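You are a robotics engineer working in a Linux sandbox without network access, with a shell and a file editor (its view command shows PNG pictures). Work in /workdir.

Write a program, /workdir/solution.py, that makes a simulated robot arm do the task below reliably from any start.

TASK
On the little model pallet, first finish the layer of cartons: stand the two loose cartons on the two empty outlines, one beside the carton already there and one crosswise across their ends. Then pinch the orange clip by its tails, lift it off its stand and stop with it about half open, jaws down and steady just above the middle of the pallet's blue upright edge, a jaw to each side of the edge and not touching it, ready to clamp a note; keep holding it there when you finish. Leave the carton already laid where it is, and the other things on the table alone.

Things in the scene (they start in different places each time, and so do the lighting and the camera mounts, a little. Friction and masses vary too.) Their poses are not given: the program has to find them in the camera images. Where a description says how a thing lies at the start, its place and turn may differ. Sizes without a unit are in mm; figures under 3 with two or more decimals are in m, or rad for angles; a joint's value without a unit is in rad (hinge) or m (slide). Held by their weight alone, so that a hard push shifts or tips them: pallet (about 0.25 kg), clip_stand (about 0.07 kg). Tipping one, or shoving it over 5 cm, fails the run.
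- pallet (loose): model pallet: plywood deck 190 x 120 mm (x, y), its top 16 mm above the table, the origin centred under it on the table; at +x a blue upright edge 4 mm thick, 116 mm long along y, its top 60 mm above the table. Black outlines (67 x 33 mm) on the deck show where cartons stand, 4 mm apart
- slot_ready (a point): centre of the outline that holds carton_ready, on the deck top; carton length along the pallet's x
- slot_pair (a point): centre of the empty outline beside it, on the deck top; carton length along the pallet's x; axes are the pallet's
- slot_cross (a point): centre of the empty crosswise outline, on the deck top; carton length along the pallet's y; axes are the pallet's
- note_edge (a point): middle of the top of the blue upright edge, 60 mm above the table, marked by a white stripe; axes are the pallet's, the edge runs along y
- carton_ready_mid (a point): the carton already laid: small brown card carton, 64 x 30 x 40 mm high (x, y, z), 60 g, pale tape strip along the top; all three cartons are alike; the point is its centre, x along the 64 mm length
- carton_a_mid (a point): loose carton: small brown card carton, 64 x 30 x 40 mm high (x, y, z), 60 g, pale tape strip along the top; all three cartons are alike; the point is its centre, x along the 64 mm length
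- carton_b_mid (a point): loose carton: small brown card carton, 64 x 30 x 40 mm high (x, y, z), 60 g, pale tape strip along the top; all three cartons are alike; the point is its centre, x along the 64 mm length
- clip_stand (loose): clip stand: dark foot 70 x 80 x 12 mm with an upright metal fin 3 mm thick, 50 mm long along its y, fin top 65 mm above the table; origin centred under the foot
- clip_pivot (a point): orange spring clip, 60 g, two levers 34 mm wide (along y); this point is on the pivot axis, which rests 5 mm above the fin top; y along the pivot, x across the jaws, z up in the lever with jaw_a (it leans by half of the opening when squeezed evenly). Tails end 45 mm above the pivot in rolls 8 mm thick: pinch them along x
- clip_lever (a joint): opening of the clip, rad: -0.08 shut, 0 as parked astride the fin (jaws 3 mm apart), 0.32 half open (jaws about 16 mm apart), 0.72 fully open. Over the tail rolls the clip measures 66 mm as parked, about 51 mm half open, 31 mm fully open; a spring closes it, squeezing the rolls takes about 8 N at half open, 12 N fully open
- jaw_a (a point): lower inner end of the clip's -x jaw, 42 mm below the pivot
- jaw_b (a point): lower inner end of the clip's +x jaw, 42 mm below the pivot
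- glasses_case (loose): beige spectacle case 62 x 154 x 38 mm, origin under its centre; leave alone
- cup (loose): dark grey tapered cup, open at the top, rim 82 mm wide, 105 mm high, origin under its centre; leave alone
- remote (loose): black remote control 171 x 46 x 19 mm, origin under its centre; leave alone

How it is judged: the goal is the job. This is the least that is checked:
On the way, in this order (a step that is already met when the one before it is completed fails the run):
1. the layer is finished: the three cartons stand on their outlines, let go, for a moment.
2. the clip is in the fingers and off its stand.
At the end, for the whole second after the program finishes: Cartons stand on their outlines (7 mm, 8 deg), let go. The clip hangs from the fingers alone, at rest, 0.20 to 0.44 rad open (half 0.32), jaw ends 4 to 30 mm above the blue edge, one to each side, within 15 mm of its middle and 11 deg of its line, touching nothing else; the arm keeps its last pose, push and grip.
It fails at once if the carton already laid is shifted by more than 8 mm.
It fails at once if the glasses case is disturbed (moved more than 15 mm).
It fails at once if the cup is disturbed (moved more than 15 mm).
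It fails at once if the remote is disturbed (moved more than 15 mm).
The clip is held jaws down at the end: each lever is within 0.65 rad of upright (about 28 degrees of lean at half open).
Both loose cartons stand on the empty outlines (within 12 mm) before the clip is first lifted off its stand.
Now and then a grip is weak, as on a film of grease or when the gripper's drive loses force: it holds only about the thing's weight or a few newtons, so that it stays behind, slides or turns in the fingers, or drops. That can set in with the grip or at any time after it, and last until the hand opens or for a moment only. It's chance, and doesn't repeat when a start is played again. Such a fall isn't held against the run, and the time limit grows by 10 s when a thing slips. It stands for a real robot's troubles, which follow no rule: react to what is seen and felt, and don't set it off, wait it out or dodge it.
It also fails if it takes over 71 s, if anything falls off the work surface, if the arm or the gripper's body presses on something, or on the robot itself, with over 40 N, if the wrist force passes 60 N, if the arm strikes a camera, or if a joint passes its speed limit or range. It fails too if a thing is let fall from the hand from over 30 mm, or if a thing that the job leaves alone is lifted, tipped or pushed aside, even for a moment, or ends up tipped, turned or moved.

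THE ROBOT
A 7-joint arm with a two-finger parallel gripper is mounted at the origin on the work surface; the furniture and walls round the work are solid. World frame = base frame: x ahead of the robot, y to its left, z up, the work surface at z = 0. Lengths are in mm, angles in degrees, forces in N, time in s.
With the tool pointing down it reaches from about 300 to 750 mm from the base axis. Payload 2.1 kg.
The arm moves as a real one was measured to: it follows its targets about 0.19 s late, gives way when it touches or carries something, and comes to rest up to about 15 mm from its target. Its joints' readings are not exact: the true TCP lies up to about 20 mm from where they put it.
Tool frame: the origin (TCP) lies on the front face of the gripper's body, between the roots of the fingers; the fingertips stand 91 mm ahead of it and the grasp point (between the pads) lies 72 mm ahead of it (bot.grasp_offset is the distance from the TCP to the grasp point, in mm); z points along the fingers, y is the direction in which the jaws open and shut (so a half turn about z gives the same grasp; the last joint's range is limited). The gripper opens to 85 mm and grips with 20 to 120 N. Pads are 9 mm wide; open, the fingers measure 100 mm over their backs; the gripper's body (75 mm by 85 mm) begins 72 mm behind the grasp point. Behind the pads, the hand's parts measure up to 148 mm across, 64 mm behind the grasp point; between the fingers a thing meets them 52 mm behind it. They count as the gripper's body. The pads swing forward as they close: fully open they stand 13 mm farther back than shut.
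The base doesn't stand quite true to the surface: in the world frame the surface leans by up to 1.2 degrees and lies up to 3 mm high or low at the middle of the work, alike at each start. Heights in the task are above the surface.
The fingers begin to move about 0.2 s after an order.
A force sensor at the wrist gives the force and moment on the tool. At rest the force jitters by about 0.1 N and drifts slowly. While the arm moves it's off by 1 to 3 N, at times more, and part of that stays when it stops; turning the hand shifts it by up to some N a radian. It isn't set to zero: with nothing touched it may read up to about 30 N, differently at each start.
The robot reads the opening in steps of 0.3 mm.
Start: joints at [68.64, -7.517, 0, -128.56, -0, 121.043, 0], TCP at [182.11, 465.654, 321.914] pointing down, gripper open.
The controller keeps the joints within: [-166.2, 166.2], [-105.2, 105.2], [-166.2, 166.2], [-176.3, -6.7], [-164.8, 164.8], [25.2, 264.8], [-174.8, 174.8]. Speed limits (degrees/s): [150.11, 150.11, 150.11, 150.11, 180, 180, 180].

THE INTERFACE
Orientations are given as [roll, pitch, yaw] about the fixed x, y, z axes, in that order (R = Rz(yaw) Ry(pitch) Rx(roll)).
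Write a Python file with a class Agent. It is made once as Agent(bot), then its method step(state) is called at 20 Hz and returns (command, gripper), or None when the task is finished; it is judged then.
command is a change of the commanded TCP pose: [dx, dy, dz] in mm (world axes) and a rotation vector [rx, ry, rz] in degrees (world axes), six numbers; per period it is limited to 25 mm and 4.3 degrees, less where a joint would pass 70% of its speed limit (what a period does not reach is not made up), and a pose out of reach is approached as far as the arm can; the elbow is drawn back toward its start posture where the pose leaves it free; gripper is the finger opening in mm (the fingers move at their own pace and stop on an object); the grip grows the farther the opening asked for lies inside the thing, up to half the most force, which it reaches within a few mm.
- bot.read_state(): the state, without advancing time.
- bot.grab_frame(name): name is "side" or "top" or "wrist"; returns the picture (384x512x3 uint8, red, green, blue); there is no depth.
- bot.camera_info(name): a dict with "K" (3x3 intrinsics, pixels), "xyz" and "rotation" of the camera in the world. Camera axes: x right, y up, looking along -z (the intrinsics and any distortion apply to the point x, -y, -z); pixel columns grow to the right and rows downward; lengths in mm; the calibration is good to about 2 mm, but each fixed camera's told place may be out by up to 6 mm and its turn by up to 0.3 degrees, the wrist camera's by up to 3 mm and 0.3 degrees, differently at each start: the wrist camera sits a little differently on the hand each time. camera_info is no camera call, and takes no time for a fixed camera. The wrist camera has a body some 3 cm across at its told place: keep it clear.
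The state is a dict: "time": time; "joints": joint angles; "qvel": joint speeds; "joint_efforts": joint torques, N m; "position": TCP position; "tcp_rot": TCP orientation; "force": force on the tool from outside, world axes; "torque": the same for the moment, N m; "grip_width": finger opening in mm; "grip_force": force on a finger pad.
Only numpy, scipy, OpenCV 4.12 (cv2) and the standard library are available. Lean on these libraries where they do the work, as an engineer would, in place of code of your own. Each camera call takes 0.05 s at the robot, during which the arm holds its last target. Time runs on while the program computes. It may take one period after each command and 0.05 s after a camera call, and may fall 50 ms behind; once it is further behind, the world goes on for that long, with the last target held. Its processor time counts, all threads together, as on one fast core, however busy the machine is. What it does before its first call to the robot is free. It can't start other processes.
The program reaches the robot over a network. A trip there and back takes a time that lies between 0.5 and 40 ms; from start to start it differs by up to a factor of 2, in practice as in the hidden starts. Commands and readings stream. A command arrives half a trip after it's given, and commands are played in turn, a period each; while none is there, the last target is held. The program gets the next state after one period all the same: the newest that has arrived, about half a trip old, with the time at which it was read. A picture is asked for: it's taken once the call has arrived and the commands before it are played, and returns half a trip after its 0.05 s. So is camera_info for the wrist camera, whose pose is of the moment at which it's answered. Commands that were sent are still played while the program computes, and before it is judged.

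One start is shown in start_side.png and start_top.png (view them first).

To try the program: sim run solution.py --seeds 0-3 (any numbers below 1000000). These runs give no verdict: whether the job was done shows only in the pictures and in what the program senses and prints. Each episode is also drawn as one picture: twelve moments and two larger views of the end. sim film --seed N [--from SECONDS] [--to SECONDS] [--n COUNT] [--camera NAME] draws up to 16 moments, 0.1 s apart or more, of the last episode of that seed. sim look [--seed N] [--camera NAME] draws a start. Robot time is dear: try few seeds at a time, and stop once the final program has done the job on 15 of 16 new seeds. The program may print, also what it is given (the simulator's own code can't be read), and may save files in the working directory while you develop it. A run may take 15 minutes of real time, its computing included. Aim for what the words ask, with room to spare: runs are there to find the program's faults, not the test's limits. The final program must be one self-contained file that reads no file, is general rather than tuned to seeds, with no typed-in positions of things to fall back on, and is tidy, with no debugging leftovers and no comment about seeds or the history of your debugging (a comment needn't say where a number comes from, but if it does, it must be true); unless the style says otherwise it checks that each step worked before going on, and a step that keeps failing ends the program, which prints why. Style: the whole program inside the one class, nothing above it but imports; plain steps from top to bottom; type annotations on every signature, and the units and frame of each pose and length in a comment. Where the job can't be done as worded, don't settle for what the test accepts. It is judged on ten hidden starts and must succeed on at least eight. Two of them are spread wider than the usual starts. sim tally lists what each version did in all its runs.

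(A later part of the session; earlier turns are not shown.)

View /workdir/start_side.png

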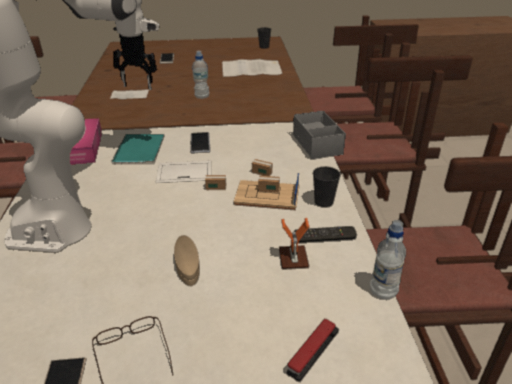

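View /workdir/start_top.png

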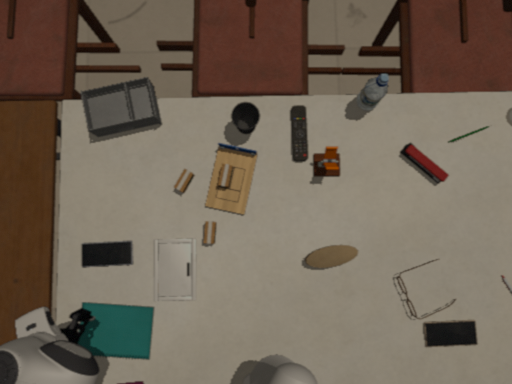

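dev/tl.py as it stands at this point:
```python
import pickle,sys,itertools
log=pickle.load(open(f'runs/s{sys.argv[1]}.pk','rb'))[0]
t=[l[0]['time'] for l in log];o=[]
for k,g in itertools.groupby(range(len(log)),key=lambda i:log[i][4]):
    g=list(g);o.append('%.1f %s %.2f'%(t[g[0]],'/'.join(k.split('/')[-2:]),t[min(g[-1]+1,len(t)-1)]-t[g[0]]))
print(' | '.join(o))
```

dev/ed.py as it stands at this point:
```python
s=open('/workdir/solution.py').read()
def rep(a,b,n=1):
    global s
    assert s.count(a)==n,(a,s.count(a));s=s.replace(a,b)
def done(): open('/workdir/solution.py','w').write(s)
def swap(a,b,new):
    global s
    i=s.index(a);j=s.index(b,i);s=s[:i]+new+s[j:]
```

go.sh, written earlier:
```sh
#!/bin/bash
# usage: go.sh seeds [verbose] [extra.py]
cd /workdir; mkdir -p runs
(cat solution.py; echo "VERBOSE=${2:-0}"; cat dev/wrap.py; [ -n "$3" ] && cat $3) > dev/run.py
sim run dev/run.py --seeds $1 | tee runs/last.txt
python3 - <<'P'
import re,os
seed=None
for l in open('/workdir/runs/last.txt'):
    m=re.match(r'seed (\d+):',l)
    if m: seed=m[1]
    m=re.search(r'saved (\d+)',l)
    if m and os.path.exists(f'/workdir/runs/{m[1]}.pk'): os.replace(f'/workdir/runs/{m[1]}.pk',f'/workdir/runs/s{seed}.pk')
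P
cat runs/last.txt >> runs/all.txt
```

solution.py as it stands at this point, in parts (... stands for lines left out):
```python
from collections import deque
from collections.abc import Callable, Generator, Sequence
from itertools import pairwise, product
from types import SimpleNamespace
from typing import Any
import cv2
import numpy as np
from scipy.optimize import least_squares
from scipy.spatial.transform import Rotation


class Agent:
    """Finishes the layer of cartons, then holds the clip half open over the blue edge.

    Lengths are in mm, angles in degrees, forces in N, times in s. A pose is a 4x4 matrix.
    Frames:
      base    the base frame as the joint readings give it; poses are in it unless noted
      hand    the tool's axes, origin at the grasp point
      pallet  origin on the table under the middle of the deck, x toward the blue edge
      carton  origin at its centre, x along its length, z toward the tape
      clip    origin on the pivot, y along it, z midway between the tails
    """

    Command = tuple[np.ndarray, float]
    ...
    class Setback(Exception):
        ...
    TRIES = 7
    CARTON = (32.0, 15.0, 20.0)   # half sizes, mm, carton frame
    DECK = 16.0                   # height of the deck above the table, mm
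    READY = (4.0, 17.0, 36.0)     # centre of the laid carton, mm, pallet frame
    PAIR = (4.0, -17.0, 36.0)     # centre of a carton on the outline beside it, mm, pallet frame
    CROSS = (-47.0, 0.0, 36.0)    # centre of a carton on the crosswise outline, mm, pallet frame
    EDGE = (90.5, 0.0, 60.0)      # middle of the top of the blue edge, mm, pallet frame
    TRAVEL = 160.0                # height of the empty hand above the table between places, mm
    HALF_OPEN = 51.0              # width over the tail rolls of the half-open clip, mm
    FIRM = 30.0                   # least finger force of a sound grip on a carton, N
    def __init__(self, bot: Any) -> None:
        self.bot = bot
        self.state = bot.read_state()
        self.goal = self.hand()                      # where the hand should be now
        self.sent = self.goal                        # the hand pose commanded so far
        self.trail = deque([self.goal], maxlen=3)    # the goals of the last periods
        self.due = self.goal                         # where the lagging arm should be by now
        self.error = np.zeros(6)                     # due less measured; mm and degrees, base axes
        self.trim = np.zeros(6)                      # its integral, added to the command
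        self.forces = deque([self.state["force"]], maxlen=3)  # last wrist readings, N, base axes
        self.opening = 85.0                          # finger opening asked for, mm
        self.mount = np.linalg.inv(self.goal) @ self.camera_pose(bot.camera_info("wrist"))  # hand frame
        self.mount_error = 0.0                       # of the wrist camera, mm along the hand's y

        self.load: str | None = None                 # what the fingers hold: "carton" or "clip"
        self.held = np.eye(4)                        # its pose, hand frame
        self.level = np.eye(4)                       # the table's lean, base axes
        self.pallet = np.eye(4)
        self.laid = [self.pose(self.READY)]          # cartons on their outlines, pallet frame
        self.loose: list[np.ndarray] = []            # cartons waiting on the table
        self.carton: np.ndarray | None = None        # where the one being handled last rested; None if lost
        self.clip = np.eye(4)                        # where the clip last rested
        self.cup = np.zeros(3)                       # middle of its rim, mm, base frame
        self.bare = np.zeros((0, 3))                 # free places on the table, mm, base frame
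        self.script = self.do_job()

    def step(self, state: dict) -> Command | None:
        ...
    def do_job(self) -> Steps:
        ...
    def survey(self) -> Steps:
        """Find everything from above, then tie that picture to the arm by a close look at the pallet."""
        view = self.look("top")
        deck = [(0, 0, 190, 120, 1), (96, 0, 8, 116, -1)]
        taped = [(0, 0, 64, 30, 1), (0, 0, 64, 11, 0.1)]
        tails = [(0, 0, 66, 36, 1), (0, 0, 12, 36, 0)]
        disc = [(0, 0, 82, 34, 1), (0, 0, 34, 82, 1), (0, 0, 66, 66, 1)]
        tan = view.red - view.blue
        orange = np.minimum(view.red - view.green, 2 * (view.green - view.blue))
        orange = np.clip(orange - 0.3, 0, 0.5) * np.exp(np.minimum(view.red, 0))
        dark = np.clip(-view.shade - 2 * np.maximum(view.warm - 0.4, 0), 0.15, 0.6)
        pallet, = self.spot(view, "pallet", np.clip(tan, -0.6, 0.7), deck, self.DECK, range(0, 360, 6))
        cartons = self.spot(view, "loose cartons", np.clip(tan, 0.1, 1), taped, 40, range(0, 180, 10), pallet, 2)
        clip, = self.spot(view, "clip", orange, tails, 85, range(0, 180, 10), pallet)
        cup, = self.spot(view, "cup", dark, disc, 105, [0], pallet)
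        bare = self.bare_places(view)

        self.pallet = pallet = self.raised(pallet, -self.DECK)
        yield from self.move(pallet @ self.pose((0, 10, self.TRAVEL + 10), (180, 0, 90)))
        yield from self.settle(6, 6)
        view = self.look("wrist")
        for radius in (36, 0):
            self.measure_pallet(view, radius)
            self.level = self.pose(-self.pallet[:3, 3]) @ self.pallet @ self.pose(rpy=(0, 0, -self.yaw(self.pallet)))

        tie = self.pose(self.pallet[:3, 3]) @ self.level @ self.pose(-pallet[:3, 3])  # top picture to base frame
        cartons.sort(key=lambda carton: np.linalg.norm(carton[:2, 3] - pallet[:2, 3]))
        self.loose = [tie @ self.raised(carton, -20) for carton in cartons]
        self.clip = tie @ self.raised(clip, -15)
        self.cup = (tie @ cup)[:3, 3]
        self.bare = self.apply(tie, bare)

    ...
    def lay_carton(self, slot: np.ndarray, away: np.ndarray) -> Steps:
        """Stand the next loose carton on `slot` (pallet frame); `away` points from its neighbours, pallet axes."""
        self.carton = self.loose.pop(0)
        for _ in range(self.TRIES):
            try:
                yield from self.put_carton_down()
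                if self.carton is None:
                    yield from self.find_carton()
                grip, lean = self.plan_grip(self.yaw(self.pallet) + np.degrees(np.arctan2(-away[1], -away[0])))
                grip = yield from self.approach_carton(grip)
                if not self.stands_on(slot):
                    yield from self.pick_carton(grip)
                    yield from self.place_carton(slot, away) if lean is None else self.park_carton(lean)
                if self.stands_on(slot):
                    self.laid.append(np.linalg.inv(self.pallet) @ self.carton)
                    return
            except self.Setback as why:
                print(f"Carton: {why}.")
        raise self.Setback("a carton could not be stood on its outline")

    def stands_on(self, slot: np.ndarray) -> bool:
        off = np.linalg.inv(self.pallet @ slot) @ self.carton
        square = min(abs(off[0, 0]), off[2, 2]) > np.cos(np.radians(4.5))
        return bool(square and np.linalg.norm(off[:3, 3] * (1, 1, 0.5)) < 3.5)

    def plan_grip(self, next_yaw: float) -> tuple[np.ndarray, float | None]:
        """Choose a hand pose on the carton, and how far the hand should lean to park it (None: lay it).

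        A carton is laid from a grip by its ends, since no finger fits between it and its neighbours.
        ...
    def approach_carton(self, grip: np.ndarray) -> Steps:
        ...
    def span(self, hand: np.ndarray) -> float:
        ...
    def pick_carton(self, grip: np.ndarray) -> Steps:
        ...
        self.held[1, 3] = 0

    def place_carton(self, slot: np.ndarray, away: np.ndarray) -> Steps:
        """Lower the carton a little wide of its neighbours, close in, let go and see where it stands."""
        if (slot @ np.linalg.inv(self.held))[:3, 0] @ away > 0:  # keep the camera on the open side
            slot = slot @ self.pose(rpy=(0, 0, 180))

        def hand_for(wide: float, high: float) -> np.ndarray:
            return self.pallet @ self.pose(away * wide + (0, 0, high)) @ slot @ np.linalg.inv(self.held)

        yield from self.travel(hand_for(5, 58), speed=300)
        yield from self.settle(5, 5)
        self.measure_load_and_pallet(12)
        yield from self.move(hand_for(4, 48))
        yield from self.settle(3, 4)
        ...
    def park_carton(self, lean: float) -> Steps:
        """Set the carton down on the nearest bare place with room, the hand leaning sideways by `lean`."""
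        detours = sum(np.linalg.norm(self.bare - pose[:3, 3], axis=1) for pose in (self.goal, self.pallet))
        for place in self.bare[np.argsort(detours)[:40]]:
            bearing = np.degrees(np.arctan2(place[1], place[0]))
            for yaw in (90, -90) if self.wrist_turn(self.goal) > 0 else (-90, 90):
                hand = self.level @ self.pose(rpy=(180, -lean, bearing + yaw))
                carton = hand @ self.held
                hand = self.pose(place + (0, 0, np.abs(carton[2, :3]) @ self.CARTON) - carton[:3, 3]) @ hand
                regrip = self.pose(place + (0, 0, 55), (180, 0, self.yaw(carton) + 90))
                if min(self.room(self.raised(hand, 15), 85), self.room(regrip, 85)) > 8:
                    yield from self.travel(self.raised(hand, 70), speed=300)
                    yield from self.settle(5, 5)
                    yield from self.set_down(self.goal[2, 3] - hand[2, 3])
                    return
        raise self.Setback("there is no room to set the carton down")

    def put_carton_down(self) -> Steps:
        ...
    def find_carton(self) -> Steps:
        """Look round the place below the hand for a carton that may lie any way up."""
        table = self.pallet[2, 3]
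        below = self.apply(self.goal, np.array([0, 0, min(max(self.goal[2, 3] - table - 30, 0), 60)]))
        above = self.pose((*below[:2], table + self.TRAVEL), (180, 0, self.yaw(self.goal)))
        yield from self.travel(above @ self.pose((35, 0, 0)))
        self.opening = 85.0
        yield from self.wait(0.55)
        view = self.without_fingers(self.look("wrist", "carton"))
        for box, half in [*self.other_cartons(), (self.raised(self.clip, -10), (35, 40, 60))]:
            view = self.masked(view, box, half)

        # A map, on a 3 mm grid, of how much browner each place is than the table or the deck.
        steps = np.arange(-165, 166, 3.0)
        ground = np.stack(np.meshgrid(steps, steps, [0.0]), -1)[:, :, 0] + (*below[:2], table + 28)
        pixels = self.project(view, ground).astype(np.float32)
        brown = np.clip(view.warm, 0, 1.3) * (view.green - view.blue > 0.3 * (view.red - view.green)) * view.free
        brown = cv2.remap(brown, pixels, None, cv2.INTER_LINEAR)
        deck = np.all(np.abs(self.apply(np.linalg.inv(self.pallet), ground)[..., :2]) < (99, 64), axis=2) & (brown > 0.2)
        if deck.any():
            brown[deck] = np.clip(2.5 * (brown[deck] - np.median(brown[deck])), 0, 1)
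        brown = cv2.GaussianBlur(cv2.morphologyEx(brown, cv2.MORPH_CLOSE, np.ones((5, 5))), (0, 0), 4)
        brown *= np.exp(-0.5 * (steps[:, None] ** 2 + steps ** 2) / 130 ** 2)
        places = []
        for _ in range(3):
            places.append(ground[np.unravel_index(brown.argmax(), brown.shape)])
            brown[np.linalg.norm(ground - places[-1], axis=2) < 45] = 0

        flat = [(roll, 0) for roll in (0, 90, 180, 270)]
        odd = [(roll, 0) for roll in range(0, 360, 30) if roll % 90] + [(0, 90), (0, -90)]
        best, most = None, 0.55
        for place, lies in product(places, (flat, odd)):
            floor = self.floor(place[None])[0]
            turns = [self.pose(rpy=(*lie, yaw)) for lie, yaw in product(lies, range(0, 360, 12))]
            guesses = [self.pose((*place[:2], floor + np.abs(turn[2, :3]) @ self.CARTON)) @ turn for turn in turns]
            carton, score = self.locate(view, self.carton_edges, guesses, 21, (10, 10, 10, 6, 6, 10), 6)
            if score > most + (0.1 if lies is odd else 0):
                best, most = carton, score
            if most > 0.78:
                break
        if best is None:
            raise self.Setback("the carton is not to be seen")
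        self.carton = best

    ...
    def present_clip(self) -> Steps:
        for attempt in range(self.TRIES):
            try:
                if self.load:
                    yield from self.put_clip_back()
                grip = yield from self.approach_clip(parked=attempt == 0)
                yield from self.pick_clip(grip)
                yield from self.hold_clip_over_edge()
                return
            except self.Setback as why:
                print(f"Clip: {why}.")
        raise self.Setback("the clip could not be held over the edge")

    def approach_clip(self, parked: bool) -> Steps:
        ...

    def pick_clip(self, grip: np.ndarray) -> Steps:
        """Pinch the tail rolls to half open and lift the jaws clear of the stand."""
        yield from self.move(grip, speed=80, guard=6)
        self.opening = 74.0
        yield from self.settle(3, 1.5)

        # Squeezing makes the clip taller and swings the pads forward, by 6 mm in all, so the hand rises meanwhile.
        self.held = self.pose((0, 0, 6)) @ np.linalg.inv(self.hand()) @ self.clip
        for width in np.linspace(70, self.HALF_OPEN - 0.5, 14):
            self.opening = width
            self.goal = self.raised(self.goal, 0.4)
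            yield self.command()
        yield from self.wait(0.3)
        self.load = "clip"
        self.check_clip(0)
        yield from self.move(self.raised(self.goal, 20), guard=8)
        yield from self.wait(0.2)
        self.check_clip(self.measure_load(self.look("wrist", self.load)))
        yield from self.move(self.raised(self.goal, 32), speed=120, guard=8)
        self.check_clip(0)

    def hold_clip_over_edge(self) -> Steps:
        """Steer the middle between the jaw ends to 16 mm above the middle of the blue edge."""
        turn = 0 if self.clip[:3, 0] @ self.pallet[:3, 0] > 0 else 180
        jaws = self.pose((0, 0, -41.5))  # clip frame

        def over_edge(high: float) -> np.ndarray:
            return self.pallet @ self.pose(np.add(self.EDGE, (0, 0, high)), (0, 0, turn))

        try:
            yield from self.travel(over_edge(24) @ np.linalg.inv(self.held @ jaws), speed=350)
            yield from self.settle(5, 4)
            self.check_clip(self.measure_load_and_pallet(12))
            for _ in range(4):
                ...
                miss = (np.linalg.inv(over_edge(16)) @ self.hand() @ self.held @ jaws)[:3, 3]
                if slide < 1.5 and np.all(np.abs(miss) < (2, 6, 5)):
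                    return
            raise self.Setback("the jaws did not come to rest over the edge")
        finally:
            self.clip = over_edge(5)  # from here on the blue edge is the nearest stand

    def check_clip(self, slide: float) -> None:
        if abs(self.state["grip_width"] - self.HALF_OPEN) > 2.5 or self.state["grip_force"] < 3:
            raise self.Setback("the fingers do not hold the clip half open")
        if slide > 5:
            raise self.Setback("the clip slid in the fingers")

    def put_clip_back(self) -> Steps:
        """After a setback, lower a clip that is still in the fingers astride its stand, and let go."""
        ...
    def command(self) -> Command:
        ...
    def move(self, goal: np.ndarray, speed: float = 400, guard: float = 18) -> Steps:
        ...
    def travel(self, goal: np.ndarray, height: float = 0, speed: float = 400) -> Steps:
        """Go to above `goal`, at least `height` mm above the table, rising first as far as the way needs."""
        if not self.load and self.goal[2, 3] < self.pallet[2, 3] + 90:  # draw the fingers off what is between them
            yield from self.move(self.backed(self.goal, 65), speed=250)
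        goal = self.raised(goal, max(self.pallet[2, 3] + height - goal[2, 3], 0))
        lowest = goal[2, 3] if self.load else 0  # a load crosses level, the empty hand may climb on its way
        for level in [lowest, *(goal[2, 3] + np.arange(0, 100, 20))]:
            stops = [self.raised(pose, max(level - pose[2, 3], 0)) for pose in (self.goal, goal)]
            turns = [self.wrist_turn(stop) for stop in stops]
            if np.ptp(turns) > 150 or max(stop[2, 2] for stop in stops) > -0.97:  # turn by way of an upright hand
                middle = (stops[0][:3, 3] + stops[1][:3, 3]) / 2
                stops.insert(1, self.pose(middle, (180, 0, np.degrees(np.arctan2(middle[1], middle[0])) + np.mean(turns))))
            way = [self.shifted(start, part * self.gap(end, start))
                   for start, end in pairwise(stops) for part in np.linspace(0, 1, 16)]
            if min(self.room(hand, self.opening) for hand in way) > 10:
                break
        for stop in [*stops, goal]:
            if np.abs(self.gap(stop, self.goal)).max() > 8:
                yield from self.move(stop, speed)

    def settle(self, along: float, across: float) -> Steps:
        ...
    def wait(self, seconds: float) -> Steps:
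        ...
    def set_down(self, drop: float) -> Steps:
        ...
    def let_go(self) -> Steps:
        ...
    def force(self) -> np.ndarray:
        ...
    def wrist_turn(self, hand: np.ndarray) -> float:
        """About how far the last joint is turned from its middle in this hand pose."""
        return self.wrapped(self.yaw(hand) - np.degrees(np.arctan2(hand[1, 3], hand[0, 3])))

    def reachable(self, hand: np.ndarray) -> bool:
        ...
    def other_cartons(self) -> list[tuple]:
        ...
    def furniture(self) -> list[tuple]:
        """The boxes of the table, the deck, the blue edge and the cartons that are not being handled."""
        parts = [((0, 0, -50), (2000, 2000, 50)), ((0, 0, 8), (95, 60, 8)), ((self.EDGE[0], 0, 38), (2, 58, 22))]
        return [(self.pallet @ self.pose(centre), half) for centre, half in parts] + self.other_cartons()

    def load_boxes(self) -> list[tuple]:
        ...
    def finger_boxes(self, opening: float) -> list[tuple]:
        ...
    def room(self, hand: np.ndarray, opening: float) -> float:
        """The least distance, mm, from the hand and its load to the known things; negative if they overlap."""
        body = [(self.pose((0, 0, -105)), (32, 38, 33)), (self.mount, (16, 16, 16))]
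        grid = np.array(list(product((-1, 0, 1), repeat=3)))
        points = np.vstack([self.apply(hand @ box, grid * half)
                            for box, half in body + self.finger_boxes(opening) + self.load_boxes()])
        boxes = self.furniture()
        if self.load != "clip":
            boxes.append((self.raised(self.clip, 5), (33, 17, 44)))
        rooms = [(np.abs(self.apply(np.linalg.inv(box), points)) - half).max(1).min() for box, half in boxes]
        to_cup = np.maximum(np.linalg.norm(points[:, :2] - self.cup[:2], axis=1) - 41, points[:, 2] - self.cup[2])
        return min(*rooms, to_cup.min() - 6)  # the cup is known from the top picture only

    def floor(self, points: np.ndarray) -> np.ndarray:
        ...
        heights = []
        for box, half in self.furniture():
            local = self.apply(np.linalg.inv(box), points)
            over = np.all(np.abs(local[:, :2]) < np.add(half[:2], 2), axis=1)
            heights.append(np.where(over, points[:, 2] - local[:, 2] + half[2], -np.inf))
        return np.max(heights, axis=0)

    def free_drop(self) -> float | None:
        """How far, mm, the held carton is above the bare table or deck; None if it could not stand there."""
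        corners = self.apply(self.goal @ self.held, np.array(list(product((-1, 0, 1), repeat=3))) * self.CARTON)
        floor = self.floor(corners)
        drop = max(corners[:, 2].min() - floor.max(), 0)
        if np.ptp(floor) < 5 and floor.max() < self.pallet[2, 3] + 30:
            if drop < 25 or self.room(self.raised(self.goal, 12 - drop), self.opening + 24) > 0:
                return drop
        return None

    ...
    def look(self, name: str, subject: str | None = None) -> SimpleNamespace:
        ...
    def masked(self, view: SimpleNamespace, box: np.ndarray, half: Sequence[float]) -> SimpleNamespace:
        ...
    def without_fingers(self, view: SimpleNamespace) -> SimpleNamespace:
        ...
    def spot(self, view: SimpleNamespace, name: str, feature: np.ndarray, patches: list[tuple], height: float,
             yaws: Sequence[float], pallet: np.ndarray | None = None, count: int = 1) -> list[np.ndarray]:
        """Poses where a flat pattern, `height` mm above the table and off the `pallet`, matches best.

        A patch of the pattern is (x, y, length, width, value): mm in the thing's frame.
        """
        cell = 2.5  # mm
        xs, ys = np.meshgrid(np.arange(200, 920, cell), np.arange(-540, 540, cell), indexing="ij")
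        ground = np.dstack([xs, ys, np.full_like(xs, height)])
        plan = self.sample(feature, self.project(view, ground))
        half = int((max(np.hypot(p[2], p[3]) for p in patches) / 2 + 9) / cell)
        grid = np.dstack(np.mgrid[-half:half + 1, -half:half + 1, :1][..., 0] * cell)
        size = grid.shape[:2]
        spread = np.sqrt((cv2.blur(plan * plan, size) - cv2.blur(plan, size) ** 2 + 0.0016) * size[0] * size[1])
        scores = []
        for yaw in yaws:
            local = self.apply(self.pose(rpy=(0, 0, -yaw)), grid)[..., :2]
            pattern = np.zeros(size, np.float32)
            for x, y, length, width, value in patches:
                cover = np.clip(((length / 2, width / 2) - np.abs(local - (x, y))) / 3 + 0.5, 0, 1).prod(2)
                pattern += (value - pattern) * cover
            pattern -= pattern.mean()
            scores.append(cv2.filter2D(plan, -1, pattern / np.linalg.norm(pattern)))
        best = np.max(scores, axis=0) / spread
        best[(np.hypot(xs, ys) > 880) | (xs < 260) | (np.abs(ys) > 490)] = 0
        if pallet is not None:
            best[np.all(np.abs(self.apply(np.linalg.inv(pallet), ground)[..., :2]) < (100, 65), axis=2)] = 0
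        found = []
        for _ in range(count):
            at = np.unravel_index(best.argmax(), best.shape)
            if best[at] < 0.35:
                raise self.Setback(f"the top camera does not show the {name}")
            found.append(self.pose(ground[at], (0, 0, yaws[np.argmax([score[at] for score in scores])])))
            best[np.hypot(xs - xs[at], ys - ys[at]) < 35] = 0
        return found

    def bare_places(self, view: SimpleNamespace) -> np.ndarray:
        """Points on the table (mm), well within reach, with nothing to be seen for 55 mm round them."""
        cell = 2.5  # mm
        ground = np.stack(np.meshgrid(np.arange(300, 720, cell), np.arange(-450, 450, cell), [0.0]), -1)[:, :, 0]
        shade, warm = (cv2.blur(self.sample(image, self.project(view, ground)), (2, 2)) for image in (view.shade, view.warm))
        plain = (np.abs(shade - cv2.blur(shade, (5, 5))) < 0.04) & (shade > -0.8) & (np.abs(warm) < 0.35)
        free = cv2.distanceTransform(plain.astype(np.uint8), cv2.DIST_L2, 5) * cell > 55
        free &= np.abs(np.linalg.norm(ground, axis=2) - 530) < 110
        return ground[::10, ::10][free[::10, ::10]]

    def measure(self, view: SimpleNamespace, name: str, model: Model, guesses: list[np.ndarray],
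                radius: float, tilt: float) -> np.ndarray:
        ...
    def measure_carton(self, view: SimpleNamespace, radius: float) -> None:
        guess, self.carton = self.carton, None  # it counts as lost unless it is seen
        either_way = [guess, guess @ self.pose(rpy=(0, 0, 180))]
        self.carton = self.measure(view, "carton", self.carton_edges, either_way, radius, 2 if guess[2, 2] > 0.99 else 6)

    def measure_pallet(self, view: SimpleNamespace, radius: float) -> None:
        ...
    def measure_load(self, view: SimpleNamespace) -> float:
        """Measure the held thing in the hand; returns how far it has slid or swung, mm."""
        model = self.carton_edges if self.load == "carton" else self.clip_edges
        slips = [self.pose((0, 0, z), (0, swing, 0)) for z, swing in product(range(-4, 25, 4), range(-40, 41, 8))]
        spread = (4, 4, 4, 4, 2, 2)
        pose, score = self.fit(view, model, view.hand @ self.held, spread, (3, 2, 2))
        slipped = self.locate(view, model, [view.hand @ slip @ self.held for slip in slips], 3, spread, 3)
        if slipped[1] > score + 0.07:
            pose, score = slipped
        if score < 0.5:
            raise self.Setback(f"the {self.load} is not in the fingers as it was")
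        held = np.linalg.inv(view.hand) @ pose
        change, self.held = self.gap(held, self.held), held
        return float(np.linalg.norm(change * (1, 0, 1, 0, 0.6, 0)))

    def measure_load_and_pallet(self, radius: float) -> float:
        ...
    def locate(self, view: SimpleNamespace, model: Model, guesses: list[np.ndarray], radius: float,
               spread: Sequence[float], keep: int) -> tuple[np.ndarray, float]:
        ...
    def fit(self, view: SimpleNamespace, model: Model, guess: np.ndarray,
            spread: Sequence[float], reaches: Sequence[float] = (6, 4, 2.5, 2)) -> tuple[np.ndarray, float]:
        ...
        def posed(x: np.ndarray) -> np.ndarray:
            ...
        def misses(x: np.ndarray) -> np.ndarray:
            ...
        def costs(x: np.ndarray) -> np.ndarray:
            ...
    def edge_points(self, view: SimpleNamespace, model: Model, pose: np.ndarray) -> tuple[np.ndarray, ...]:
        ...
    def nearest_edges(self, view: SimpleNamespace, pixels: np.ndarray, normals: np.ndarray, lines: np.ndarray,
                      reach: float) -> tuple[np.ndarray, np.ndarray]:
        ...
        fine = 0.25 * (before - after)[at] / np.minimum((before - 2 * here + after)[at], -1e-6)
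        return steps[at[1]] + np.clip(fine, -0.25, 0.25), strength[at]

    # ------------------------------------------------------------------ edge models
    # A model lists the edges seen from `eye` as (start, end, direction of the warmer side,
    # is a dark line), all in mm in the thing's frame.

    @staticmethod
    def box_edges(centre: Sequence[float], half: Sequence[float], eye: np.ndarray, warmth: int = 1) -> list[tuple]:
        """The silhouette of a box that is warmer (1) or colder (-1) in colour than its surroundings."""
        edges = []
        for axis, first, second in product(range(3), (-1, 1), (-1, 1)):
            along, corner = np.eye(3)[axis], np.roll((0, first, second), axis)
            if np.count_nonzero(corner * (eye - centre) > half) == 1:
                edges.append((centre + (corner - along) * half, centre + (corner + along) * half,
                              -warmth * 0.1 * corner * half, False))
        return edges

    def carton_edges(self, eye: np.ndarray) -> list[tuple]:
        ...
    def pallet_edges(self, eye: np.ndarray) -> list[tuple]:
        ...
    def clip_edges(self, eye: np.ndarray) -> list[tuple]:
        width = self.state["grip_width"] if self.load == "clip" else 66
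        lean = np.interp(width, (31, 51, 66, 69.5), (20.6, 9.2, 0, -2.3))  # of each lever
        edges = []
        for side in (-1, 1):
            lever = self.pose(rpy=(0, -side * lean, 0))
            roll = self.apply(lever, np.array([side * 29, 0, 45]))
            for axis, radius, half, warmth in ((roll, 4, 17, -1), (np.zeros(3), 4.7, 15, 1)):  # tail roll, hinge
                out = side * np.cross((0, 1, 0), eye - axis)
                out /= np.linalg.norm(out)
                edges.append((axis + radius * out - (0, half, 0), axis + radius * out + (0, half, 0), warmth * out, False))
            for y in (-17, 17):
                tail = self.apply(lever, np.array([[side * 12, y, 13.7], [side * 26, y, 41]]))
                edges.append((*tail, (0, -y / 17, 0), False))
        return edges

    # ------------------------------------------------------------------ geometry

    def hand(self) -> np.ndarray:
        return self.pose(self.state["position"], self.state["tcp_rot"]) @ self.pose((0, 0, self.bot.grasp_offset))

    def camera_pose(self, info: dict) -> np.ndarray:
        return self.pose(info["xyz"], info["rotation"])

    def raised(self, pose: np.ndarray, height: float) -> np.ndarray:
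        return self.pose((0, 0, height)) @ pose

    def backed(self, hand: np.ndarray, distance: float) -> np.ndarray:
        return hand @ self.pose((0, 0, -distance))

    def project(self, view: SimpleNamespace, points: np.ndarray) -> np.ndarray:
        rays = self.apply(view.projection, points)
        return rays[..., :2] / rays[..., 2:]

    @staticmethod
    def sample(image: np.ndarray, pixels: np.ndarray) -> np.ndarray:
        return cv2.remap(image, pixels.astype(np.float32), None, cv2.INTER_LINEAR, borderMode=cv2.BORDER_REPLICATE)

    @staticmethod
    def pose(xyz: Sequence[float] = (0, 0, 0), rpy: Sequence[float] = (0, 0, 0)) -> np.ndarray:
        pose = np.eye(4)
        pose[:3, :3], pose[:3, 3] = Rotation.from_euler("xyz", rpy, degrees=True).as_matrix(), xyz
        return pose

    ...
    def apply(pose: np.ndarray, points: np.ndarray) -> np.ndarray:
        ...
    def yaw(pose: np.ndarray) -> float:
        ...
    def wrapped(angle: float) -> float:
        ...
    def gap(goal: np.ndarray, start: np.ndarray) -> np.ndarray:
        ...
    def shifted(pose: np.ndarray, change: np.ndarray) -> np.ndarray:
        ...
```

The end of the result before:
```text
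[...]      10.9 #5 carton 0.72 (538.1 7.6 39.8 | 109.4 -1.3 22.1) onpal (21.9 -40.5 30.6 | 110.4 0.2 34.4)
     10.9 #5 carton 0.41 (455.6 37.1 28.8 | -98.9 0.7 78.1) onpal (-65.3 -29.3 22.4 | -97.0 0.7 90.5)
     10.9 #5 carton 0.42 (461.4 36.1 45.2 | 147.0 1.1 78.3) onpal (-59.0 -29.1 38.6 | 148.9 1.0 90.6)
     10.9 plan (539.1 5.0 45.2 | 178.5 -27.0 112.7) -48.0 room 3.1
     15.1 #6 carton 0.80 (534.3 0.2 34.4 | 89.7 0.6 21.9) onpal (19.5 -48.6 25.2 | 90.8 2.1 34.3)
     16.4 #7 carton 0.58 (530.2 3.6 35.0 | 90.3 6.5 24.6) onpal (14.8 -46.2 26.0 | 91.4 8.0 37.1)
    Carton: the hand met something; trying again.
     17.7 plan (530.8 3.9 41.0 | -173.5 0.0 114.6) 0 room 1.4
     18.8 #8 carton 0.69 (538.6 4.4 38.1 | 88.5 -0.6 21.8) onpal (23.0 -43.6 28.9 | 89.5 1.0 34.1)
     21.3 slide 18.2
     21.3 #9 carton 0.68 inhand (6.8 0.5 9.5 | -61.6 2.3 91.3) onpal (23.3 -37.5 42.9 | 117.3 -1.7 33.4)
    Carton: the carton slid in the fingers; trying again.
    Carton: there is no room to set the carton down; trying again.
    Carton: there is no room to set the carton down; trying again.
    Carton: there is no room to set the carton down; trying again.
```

```bash
cd /workdir && (echo "NTH=1;YAT=70"; cat dev/inj_t.py) > dev/inj.py; dev/go.sh 14 1 dev/inj.py; python3 dev/tl.py 14 | tail -70
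```

```text
seed 14: ran (41.85 s, 2.42 s of it while the program computed)
  peaks (forces smoothed over 0.04 s; joint_speed as a share of its limit): {'wrist_N': 12.96, 'joint_speed': 0.53}
  printed:
      2.8 #1 pallet 0.94 (526.4 51.7 8.3 | 0.2 -1.4 -12.3)
      2.8 #1 pallet 0.97 (526.4 51.7 8.6 | 0.0 -1.8 -12.3)
      2.8 plan (560.6 206.8 34.7 | 178.2 -0.3 70.0) None room 18.0
      4.3 #2 carton 0.98 (560.1 212.7 28.2 | 0.2 -1.3 -20.0)
      5.6 #3 carton 1.00 (558.5 213.3 29.2 | 0.0 -0.6 -19.8)
      8.0 #4 carton 1.00 inhand (0.5 -1.0 8.1 | 179.9 0.4 89.6)
      9.5 INJECT [12. 67. 97.]
    Carton: the carton slipped out of the fingers.
     10.9 #5 carton 0.60 (553.9 11.2 37.3 | -94.9 -0.2 -157.3) onpal (36.3 -33.6 27.6 | -95.9 -1.8 -145.0)
     10.9 #5 carton 0.37 (577.0 12.6 58.2 | 162.7 -85.7 93.9) onpal (59.3 -27.3 47.7 | -172.6 -85.8 81.5)
     10.9 #5 carton 0.93 (539.2 5.0 38.9 | 94.5 -1.9 22.6) onpal (23.4 -42.8 29.7 | 95.5 -0.4 34.9)
     10.9 plan (540.0 2.5 44.3 | 177.9 -27.0 113.6) -48.0 room 2.0
     13.8 #6 carton 0.79 (534.9 -1.4 36.2 | 89.3 -0.4 22.0) onpal (20.5 -50.0 27.0 | 90.3 1.1 34.4)
     15.0 #7 carton 0.81 (535.1 1.3 37.5 | 89.8 -0.3 22.6) onpal (20.2 -47.3 28.4 | 90.8 1.3 34.9)
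     17.5 #8 carton 0.78 inhand (1.2 -0.2 8.5 | -112.7 -0.0 89.7) onpal (24.3 -44.5 43.9 | 90.4 0.5 35.4)
     24.7 plan (513.1 -58.1 34.8 | -178.2 -0.1 -97.8) None room 18.0
     27.5 #9 carton 0.99 (519.5 -64.5 26.0 | -0.4 1.0 173.7)
     28.7 #10 carton 1.00 (518.3 -65.2 25.9 | -0.6 0.4 173.5)
     31.3 #11 carton 1.00 inhand (-1.3 0.2 8.0 | 179.9 -0.4 89.5)
     35.8 #12 carton 0.81 inhand (-1.5 -0.2 7.8 | 179.7 -0.7 89.4) onpal (4.1 -20.1 93.5 | -0.0 0.9 0.1)
     35.8 #12 pallet 0.99 (526.7 50.3 8.6 | -0.4 -2.1 -12.1)
     37.8 #13 carton 0.78 inhand (-1.6 -0.2 7.6 | 179.6 -0.6 89.4) onpal (1.6 -19.2 43.5 | 0.1 0.3 0.5)
     37.8 #13 pallet 0.98 (526.0 51.8 8.8 | -0.1 -2.4 -12.2)
     40.4 #14 pallet 0.90 (524.1 50.8 6.5 | -0.3 -2.0 -12.2)
     40.4 #14 carton 0.77 (523.5 32.7 40.2 | -0.2 -1.3 -12.0) onpal (4.4 -17.9 33.5 | 0.1 0.7 0.1)
    Done: the layer is finished and the clip is held over the blue edge.
    saved 39059
seed 14 drawn, picture: /workdir/pics/film_29_14.png
1 run
0.0 survey/move 2.44 | 2.5 survey/settle 0.30 | 2.8 travel/move 1.05 | 3.8 approach_carton/settle 0.55 | 4.3 approach_carton/move 0.77 | 5.1 approach_carton/settle 0.45 | 5.6 pick_carton/move 1.07 | 6.6 pick_carton/settle 0.20 | 6.8 pick_carton/wait 0.60 | 7.4 pick_carton/move 0.35 | 7.8 pick_carton/wait 0.20 | 8.0 travel/move 1.72 | 9.7 travel/move 0.60 | 10.3 find_carton/wait 0.55 | 10.9 travel/move 2.58 | 13.4 approach_carton/move 0.20 | 13.6 approach_carton/settle 0.20 | 13.8 approach_carton/move 0.78 | 14.6 approach_carton/settle 0.40 | 15.0 pick_carton/move 1.12 | 16.1 pick_carton/settle 0.20 | 16.3 pick_carton/wait 0.60 | 16.9 pick_carton/move 0.35 | 17.3 pick_carton/wait 0.20 | 17.5 travel/move 4.77 | 22.3 park_carton/settle 0.30 | 22.6 park_carton/set_down 1.70 | 24.3 let_go/wait 0.40 | 24.7 travel/move 2.35 | 27.0 approach_carton/settle 0.45 | 27.5 approach_carton/move 0.77 | 28.2 approach_carton/settle 0.45 | 28.7 pick_carton/move 1.06 | 29.7 pick_carton/settle 0.45 | 30.2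 pick_carton/wait 0.60 | 30.8 pick_carton/move 0.35 | 31.1 pick_carton/wait 0.20 | 31.3 travel/move 4.22 | 35.6 place_carton/settle 0.20 | 35.8 place_carton/move 0.48 | 36.2 place_carton/settle 0.35 | 36.6 place_carton/move 1.05 | 37.6 place_carton/wait 0.15 | 37.8 place_carton/move 0.38 | 38.2 place_carton/settle 0.30 | 38.5 place_carton/set_down 0.60 | 39.1 let_go/wait 0.40 | 39.5 place_carton/move 0.70 | 40.2 place_carton/wait 0.20 | 40.4  0.00
```

```bash
cd /workdir && cat dev/t3.py; awk 'length>120{print FILENAME": "FNR": "length}' solution.py; python3 -m pyflakes solution.py 2>&1 | head; python3 - <<'E'
import cv2,numpy as np
ims=np.array([cv2.imread(f'/workdir/data/top/{s}.png') for s in range(60)]).astype(np.float32)
m=np.median(ims,0);d=np.abs(ims-m).sum(-1)
o=ims[0].copy()
for im in ims:
    b,g,r=cv2.split(im+5);k=(r/b>1.5);o[k]=im[k]
o2=ims.min(0)
cv2.imwrite('/workdir/m2.png',cv2.resize(np.hstack([o,o2]).astype(np.uint8),None,fx=1.8,fy=1.8))
E
```

View /workdir/m2.png

```text
from off import *
info=dict(K=np.array([[463.484,0,257.113],[0,463.484,190.564],[0,0,1]]),xyz=np.array([414.4,31,1380]),rotation=[4.4,0.2,-90.4])
st=A.state;ims=[]
orig=A.spot
for s in range(int(sys.argv[1]),int(sys.argv[2])):
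    im=cv2.imread(f'data/top/{s}.png')[...,::-1].copy();out=[]
    def spot(*a):
        r=orig(*a);out.append((a[0],r));return r
    A.spot=spot;A.bot.sh=dict(im=im,info=info,st=st);t=time.time()
    try: next(A.survey())
    except A.Setback as e: print(s,e)
    t=time.time()-t
    for (v,r),c in zip(out,((255,0,0),(0,255,0),(0,255,255),(255,255,0))):
        for T in r:
            a,b=A.project(v,A.apply(T,np.array([[0,0,0],[40,0,0]]))).round().astype(int);cv2.circle(im,a,2,c,-1);cv2.line(im,a,b,c)
    cv2.putText(im,str(s),(115,275),0,.5,(255,255,255));ims.append(im[70:280,110:440])
    if len(out)==4:
        d=min((np.linalg.norm(c[:2,3]-out[3][1][0][:2,3]) for c in out[1][1]))
        if d<140 or out[3][1][0][0,3]<700: print(s,'cup-carton',d,out[3][1][0][:3,3])
print(t);mont(ims,6)
solution.py: 292: 121
solution.py: 462: 123
solution.py: 657: 125
solution.py: 676: 121
solution.py: 834: 123
```

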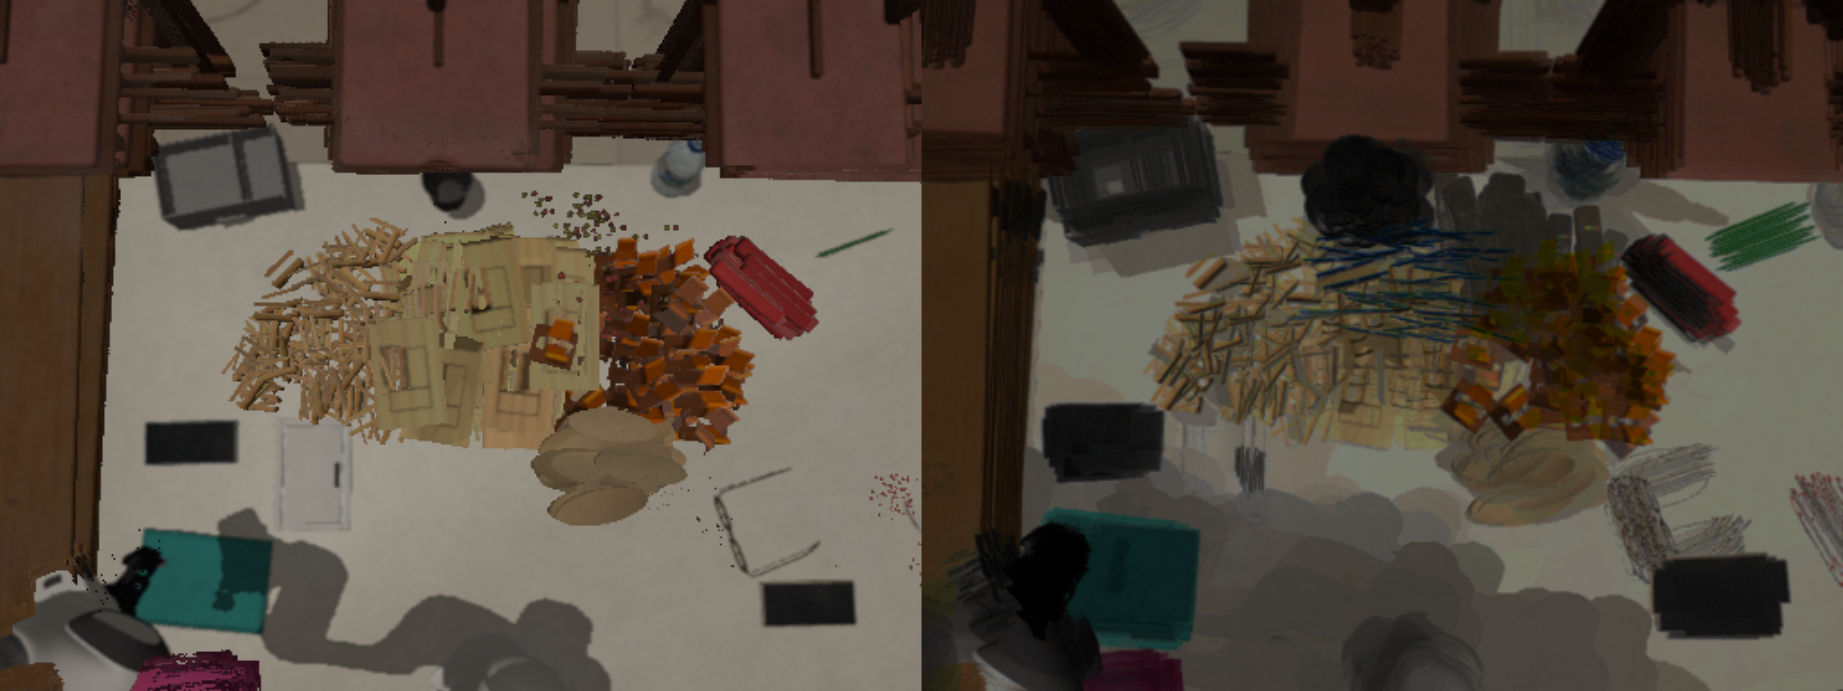

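```bash
cd /workdir && python3 - <<'E'
import sys;sys.path.insert(0,'dev');from ed import *
swap("        self.goal = self.hand()                      # where","        self.script = self.do_job()",'''        self.goal = self.hand()                      # hand pose wanted now, base frame
        self.sent = self.goal                        # hand pose commanded so far, base frame
        self.trail = deque([self.goal], maxlen=3)    # the goals of the last periods
        self.due = self.goal                         # hand pose the lagging arm should have by now, base frame
        self.error = np.zeros(6)                     # due less measured; mm and degrees, base axes
        self.trim = np.zeros(6)                      # its integral, added to the command
        self.forces = deque([self.state["force"]], maxlen=3)  # last wrist readings, N, base axes
        self.opening = 85.0                          # finger opening asked for, mm
        camera = self.camera_pose(bot.camera_info("wrist"))
        self.mount = np.linalg.inv(self.goal) @ camera  # pose of the wrist camera, hand frame
        self.mount_error = 0.0                       # of that pose, mm along the hand's y

        self.load: str | None = None                 # what the fingers hold: "carton" or "clip"
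        self.held = np.eye(4)                        # its pose, hand frame
        self.level = np.eye(4)                       # the table's lean, base axes
        self.pallet = np.eye(4)                      # its pose, base frame
        self.laid = [self.pose(self.READY)]          # cartons on their outlines, pallet frame
        self.loose: list[np.ndarray] = []            # cartons waiting on the table, base frame
        self.carton: np.ndarray | None = None        # where the current one last rested, base frame; None if lost
        self.clip = np.eye(4)                        # where the clip last rested, base frame
        self.cup = np.zeros(3)                       # middle of its rim, mm, base frame
        self.bare = np.zeros((0, 3))                 # free places on the table, mm, base frame
''')
rep('''    TRIES = 7
''','''    TRIES = 7                     # for each carton and for the clip
''')
rep('''        view = self.look("top")
        deck =''','''        view = self.look("top")
        # What each thing looks like from above: patches (x, y, length, width, value), mm in its own frame.
        deck =''')
rep('''        self.pallet = pallet = self.raised(pallet, -self.DECK)
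''','''        self.pallet = pallet = self.raised(pallet, -self.DECK)  # world frame until the wrist camera has seen it
''')
rep("# top picture to base frame","# world frame to base frame")
rep('''      base    the base frame as the joint readings give it; poses are in it unless noted
''','''      base    the base frame as the joint readings give it; poses and points are in it unless noted
      world   the same frame as the top camera gives it; the two differ by the errors of both
''')
rep('''"""Poses where a flat pattern, `height` mm above the table and off the `pallet`, matches best.

        A patch of the pattern is (x, y, length, width, value): mm in the thing's frame.
        """''','''"""Poses (world frame) where a flat pattern, `height` mm above the table and off the `pallet`, matches best."""''')
rep('"""Points on the table (mm), well within reach,','"""Points on the table (mm, world frame), well within reach,')
rep('print(f"Carton: {why}.")','print(f"Setback with a carton: {why}.")')
rep('print(f"Clip: {why}.")','print(f"Setback with the clip: {why}.")')
rep('''        deck = np.all(np.abs(self.apply(np.linalg.inv(self.pallet), ground)[..., :2]) < (99, 64), axis=2) & (brown > 0.2)
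''','''        deck = self.over_pallet(self.pallet, ground) & (brown > 0.2)
''')
rep('''            best[np.all(np.abs(self.apply(np.linalg.inv(pallet), ground)[..., :2]) < (100, 65), axis=2)] = 0
''','''            best[self.over_pallet(pallet, ground)] = 0
''')
rep('''    def free_drop(self)''','''    def over_pallet(self, pallet: np.ndarray, points: np.ndarray) -> np.ndarray:
        """Which points lie over the deck or within 5 mm of it; they are in the same frame as `pallet`."""
        return np.all(np.abs(self.apply(np.linalg.inv(pallet), points)[..., :2]) < (100, 65), axis=-1)

    def free_drop(self)''')
rep('''                stops.insert(1, self.pose(middle, (180, 0, np.degrees(np.arctan2(middle[1], middle[0])) + np.mean(turns))))
''','''                stops.insert(1, self.pose(middle, (180, 0, self.bearing(middle) + np.mean(turns))))
''')
rep("self.yaw(self.pallet) + np.degrees(np.arctan2(-away[1], -away[0]))","self.yaw(self.pallet) + self.bearing(-away)")
rep('''            bearing = np.degrees(np.arctan2(place[1], place[0]))
''','')
rep("(180, -lean, bearing + yaw)","(180, -lean, self.bearing(place) + yaw)")
rep("self.yaw(hand) - np.degrees(np.arctan2(hand[1, 3], hand[0, 3]))","self.yaw(hand) - self.bearing(hand[:3, 3])")
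rep('''    @staticmethod
    def yaw(pose: np.ndarray) -> float:
        return float(np.degrees(np.arctan2(pose[1, 0], pose[0, 0])))
''','''    @staticmethod
    def bearing(vector: np.ndarray) -> float:
        """Its direction seen from above, degrees from x toward y."""
        return float(np.degrees(np.arctan2(vector[1], vector[0])))
''')
rep('''    def raised(self, pose: np.ndarray, height: float) -> np.ndarray:
''','''    def yaw(self, pose: np.ndarray) -> float:
        return self.bearing(pose[:3, 0])

    def raised(self, pose: np.ndarray, height: float) -> np.ndarray:
        """The pose moved `height` mm along the base's z."""
''')
rep('''    def backed(self, hand: np.ndarray, distance: float) -> np.ndarray:
''','''    def backed(self, hand: np.ndarray, distance: float) -> np.ndarray:
        """The hand pose drawn back `distance` mm along the fingers."""
''')
rep('''    def hand(self) -> np.ndarray:
''','''    def hand(self) -> np.ndarray:
        """The hand's pose as last read, base frame."""
''')
rep('''    def project(self, view: SimpleNamespace, points: np.ndarray) -> np.ndarray:
''','''    def project(self, view: SimpleNamespace, points: np.ndarray) -> np.ndarray:
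        """The pixels (column, row) of points given in mm."""
''')
rep('''        shade, warm = (cv2.blur(self.sample(image, self.project(view, ground)), (2, 2)) for image in (view.shade, view.warm))
''','''        pixels = self.project(view, ground)
        shade, warm = (cv2.blur(self.sample(image, pixels), (2, 2)) for image in (view.shade, view.warm))
''')
rep('''        self.carton = self.measure(view, "carton", self.carton_edges, either_way, radius, 2 if guess[2, 2] > 0.99 else 6)
''','''        tilt = 2 if guess[2, 2] > 0.99 else 6
        self.carton = self.measure(view, "carton", self.carton_edges, either_way, radius, tilt)
''')
rep('''                edges.append((axis + radius * out - (0, half, 0), axis + radius * out + (0, half, 0), warmth * out, False))
''','''                rim = axis + radius * out
                edges.append((rim - (0, half, 0), rim + (0, half, 0), warmth * out, False))
''')
rep("by 6 mm in all, so the hand rises meanwhile.","some 6 mm in all, so the hand rises meanwhile.")
rep('''        def hand_for(wide: float, high: float) -> np.ndarray:
''','''        def hand_for(wide: float, high: float) -> np.ndarray:
            """The hand pose (base frame) that has the carton `wide` mm aside from its slot and `high` mm above it."""
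''')
rep('''        def over_edge(high: float) -> np.ndarray:
''','''        def over_edge(high: float) -> np.ndarray:
            """A pose (base frame) with the clip's axes, `high` mm above the middle of the edge."""
''')
rep('''    def stands_on(self, slot: np.ndarray) -> bool:
        off = np.linalg.inv(self.pallet @ slot) @ self.carton
''','''    def stands_on(self, slot: np.ndarray) -> bool:
        """Whether the carton is upright within 4.5 degrees and 3.5 mm of `slot` (pallet frame)."""
        off = np.linalg.inv(self.pallet @ slot) @ self.carton
''')
rep('''    def check_clip(self, slide: float) -> None:
''','''    def check_clip(self, slide: float) -> None:
        """Make sure of the pinch; `slide` is how far the clip was seen to move in the fingers, mm."""
''')
rep('''        table = self.pallet[2, 3]
        below =''','''        table = self.pallet[2, 3]  # its height, mm, base frame
        below =''')
rep('''        flat = [(roll, 0) for roll in (0, 90, 180, 270)]
''','''        # Try the carton at the brownest places, lying flat or oddly: (roll, pitch).
        flat = [(roll, 0) for roll in (0, 90, 180, 270)]
''')
rep('''        body = [(self.pose((0, 0, -105)), (32, 38, 33)), (self.mount, (16, 16, 16))]
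''','''        body = [(self.pose((0, 0, -105)), (32, 38, 33)), (self.mount, (16, 16, 16))]  # with the camera; hand frame
''')
rep('''        """The boxes of the table, the deck, the blue edge and the cartons that are not being handled."""''',
    '''        """The boxes (base frame) of the table, the deck, the blue edge and the cartons not being handled."""''')
rep('''        slips = [self.pose((0, 0, z), (0, swing, 0)) for z, swing in product(range(-4, 25, 4), range(-40, 41, 8))]
''','''        # It can slide along the fingers and swing between the pads: mm and degrees, hand frame.
        slips = [self.pose((0, 0, z), (0, swing, 0)) for z, swing in product(range(-4, 25, 4), range(-40, 41, 8))]
''')
done()
E
awk 'length>120{print FILENAME": "FNR": "length}' solution.py; python3 - <<'E'
import ast,re
src=open('/workdir/solution.py').read();t=ast.parse(src)
print([type(n).__name__ for n in t.body])
for n in ast.walk(t):
    if isinstance(n,ast.FunctionDef):
        if n.returns is None or any(a.annotation is None for a in n.args.args if a.arg!='self'): print('unannotated',n.name)
        if len(re.findall(r'\b'+n.name+r'\b',src))<2: print('unused',n.name)
E
python3 dev/t3.py 0 6; sed -n 80,145p solution.py
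```

```text
['ImportFrom', 'ImportFrom', 'ImportFrom', 'ImportFrom', 'ImportFrom', 'Import', 'Import', 'ImportFrom', 'ImportFrom', 'ClassDef']
unused __init__
0.4295625686645508
    # ------------------------------------------------------------------ the job

    def do_job(self) -> Steps:
        yield from self.survey()
        yield from self.lay_carton(self.pose(self.PAIR), np.array([0, -1, 0]))
        yield from self.lay_carton(self.pose(self.CROSS, (0, 0, 90)), np.array([-1, 0, 0]))
        yield from self.present_clip()
        print("Done: the layer is finished and the clip is held over the blue edge.")

    def survey(self) -> Steps:
        """Find everything from above, then tie that picture to the arm by a close look at the pallet."""
        view = self.look("top")
        # What each thing looks like from above: patches (x, y, length, width, value), mm in its own frame.
        deck = [(0, 0, 190, 120, 1), (96, 0, 8, 116, -1)]
        taped = [(0, 0, 64, 30, 1), (0, 0, 64, 11, 0.1)]
        tails = [(0, 0, 66, 36, 1), (0, 0, 12, 36, 0)]
        disc = [(0, 0, 82, 34, 1), (0, 0, 34, 82, 1), (0, 0, 66, 66, 1)]
        tan = view.red - view.blue
        orange = np.minimum(view.red - view.green, 2 * (view.green - view.blue))
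        orange = np.clip(orange - 0.3, 0, 0.5) * np.exp(np.minimum(view.red, 0))
        dark = np.clip(-view.shade - 2 * np.maximum(view.warm - 0.4, 0), 0.15, 0.6)
        pallet, = self.spot(view, "pallet", np.clip(tan, -0.6, 0.7), deck, self.DECK, range(0, 360, 6))
        cartons = self.spot(view, "loose cartons", np.clip(tan, 0.1, 1), taped, 40, range(0, 180, 10), pallet, 2)
        clip, = self.spot(view, "clip", orange, tails, 85, range(0, 180, 10), pallet)
        cup, = self.spot(view, "cup", dark, disc, 105, [0], pallet)
        bare = self.bare_places(view)

        self.pallet = pallet = self.raised(pallet, -self.DECK)  # world frame until the wrist camera has seen it
        yield from self.move(pallet @ self.pose((0, 10, self.TRAVEL + 10), (180, 0, 90)))
        yield from self.settle(6, 6)
        view = self.look("wrist")
        for radius in (36, 0):
            self.measure_pallet(view, radius)
            self.level = self.pose(-self.pallet[:3, 3]) @ self.pallet @ self.pose(rpy=(0, 0, -self.yaw(self.pallet)))

        tie = self.pose(self.pallet[:3, 3]) @ self.level @ self.pose(-pallet[:3, 3])  # world frame to base frame
        cartons.sort(key=lambda carton: np.linalg.norm(carton[:2, 3] - pallet[:2, 3]))
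        self.loose = [tie @ self.raised(carton, -20) for carton in cartons]
        self.clip = tie @ self.raised(clip, -15)
        self.cup = (tie @ cup)[:3, 3]
        self.bare = self.apply(tie, bare)

    # ------------------------------------------------------------------ cartons

    def lay_carton(self, slot: np.ndarray, away: np.ndarray) -> Steps:
        """Stand the next loose carton on `slot` (pallet frame); `away` points from its neighbours, pallet axes."""
        self.carton = self.loose.pop(0)
        for _ in range(self.TRIES):
            try:
                yield from self.put_carton_down()
                if self.carton is None:
                    yield from self.find_carton()
                grip, lean = self.plan_grip(self.yaw(self.pallet) + self.bearing(-away))
                grip = yield from self.approach_carton(grip)
                if not self.stands_on(slot):
                    yield from self.pick_carton(grip)
                    yield from self.place_carton(slot, away) if lean is None else self.park_carton(lean)
                if self.stands_on(slot):
                    self.laid.append(np.linalg.inv(self.pallet) @ self.carton)
                    return
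            except self.Setback as why:
                print(f"Setback with a carton: {why}.")
        raise self.Setback("a carton could not be stood on its outline")

    def stands_on(self, slot: np.ndarray) -> bool:
        """Whether the carton is upright within 4.5 degrees and 3.5 mm of `slot` (pallet frame)."""
```

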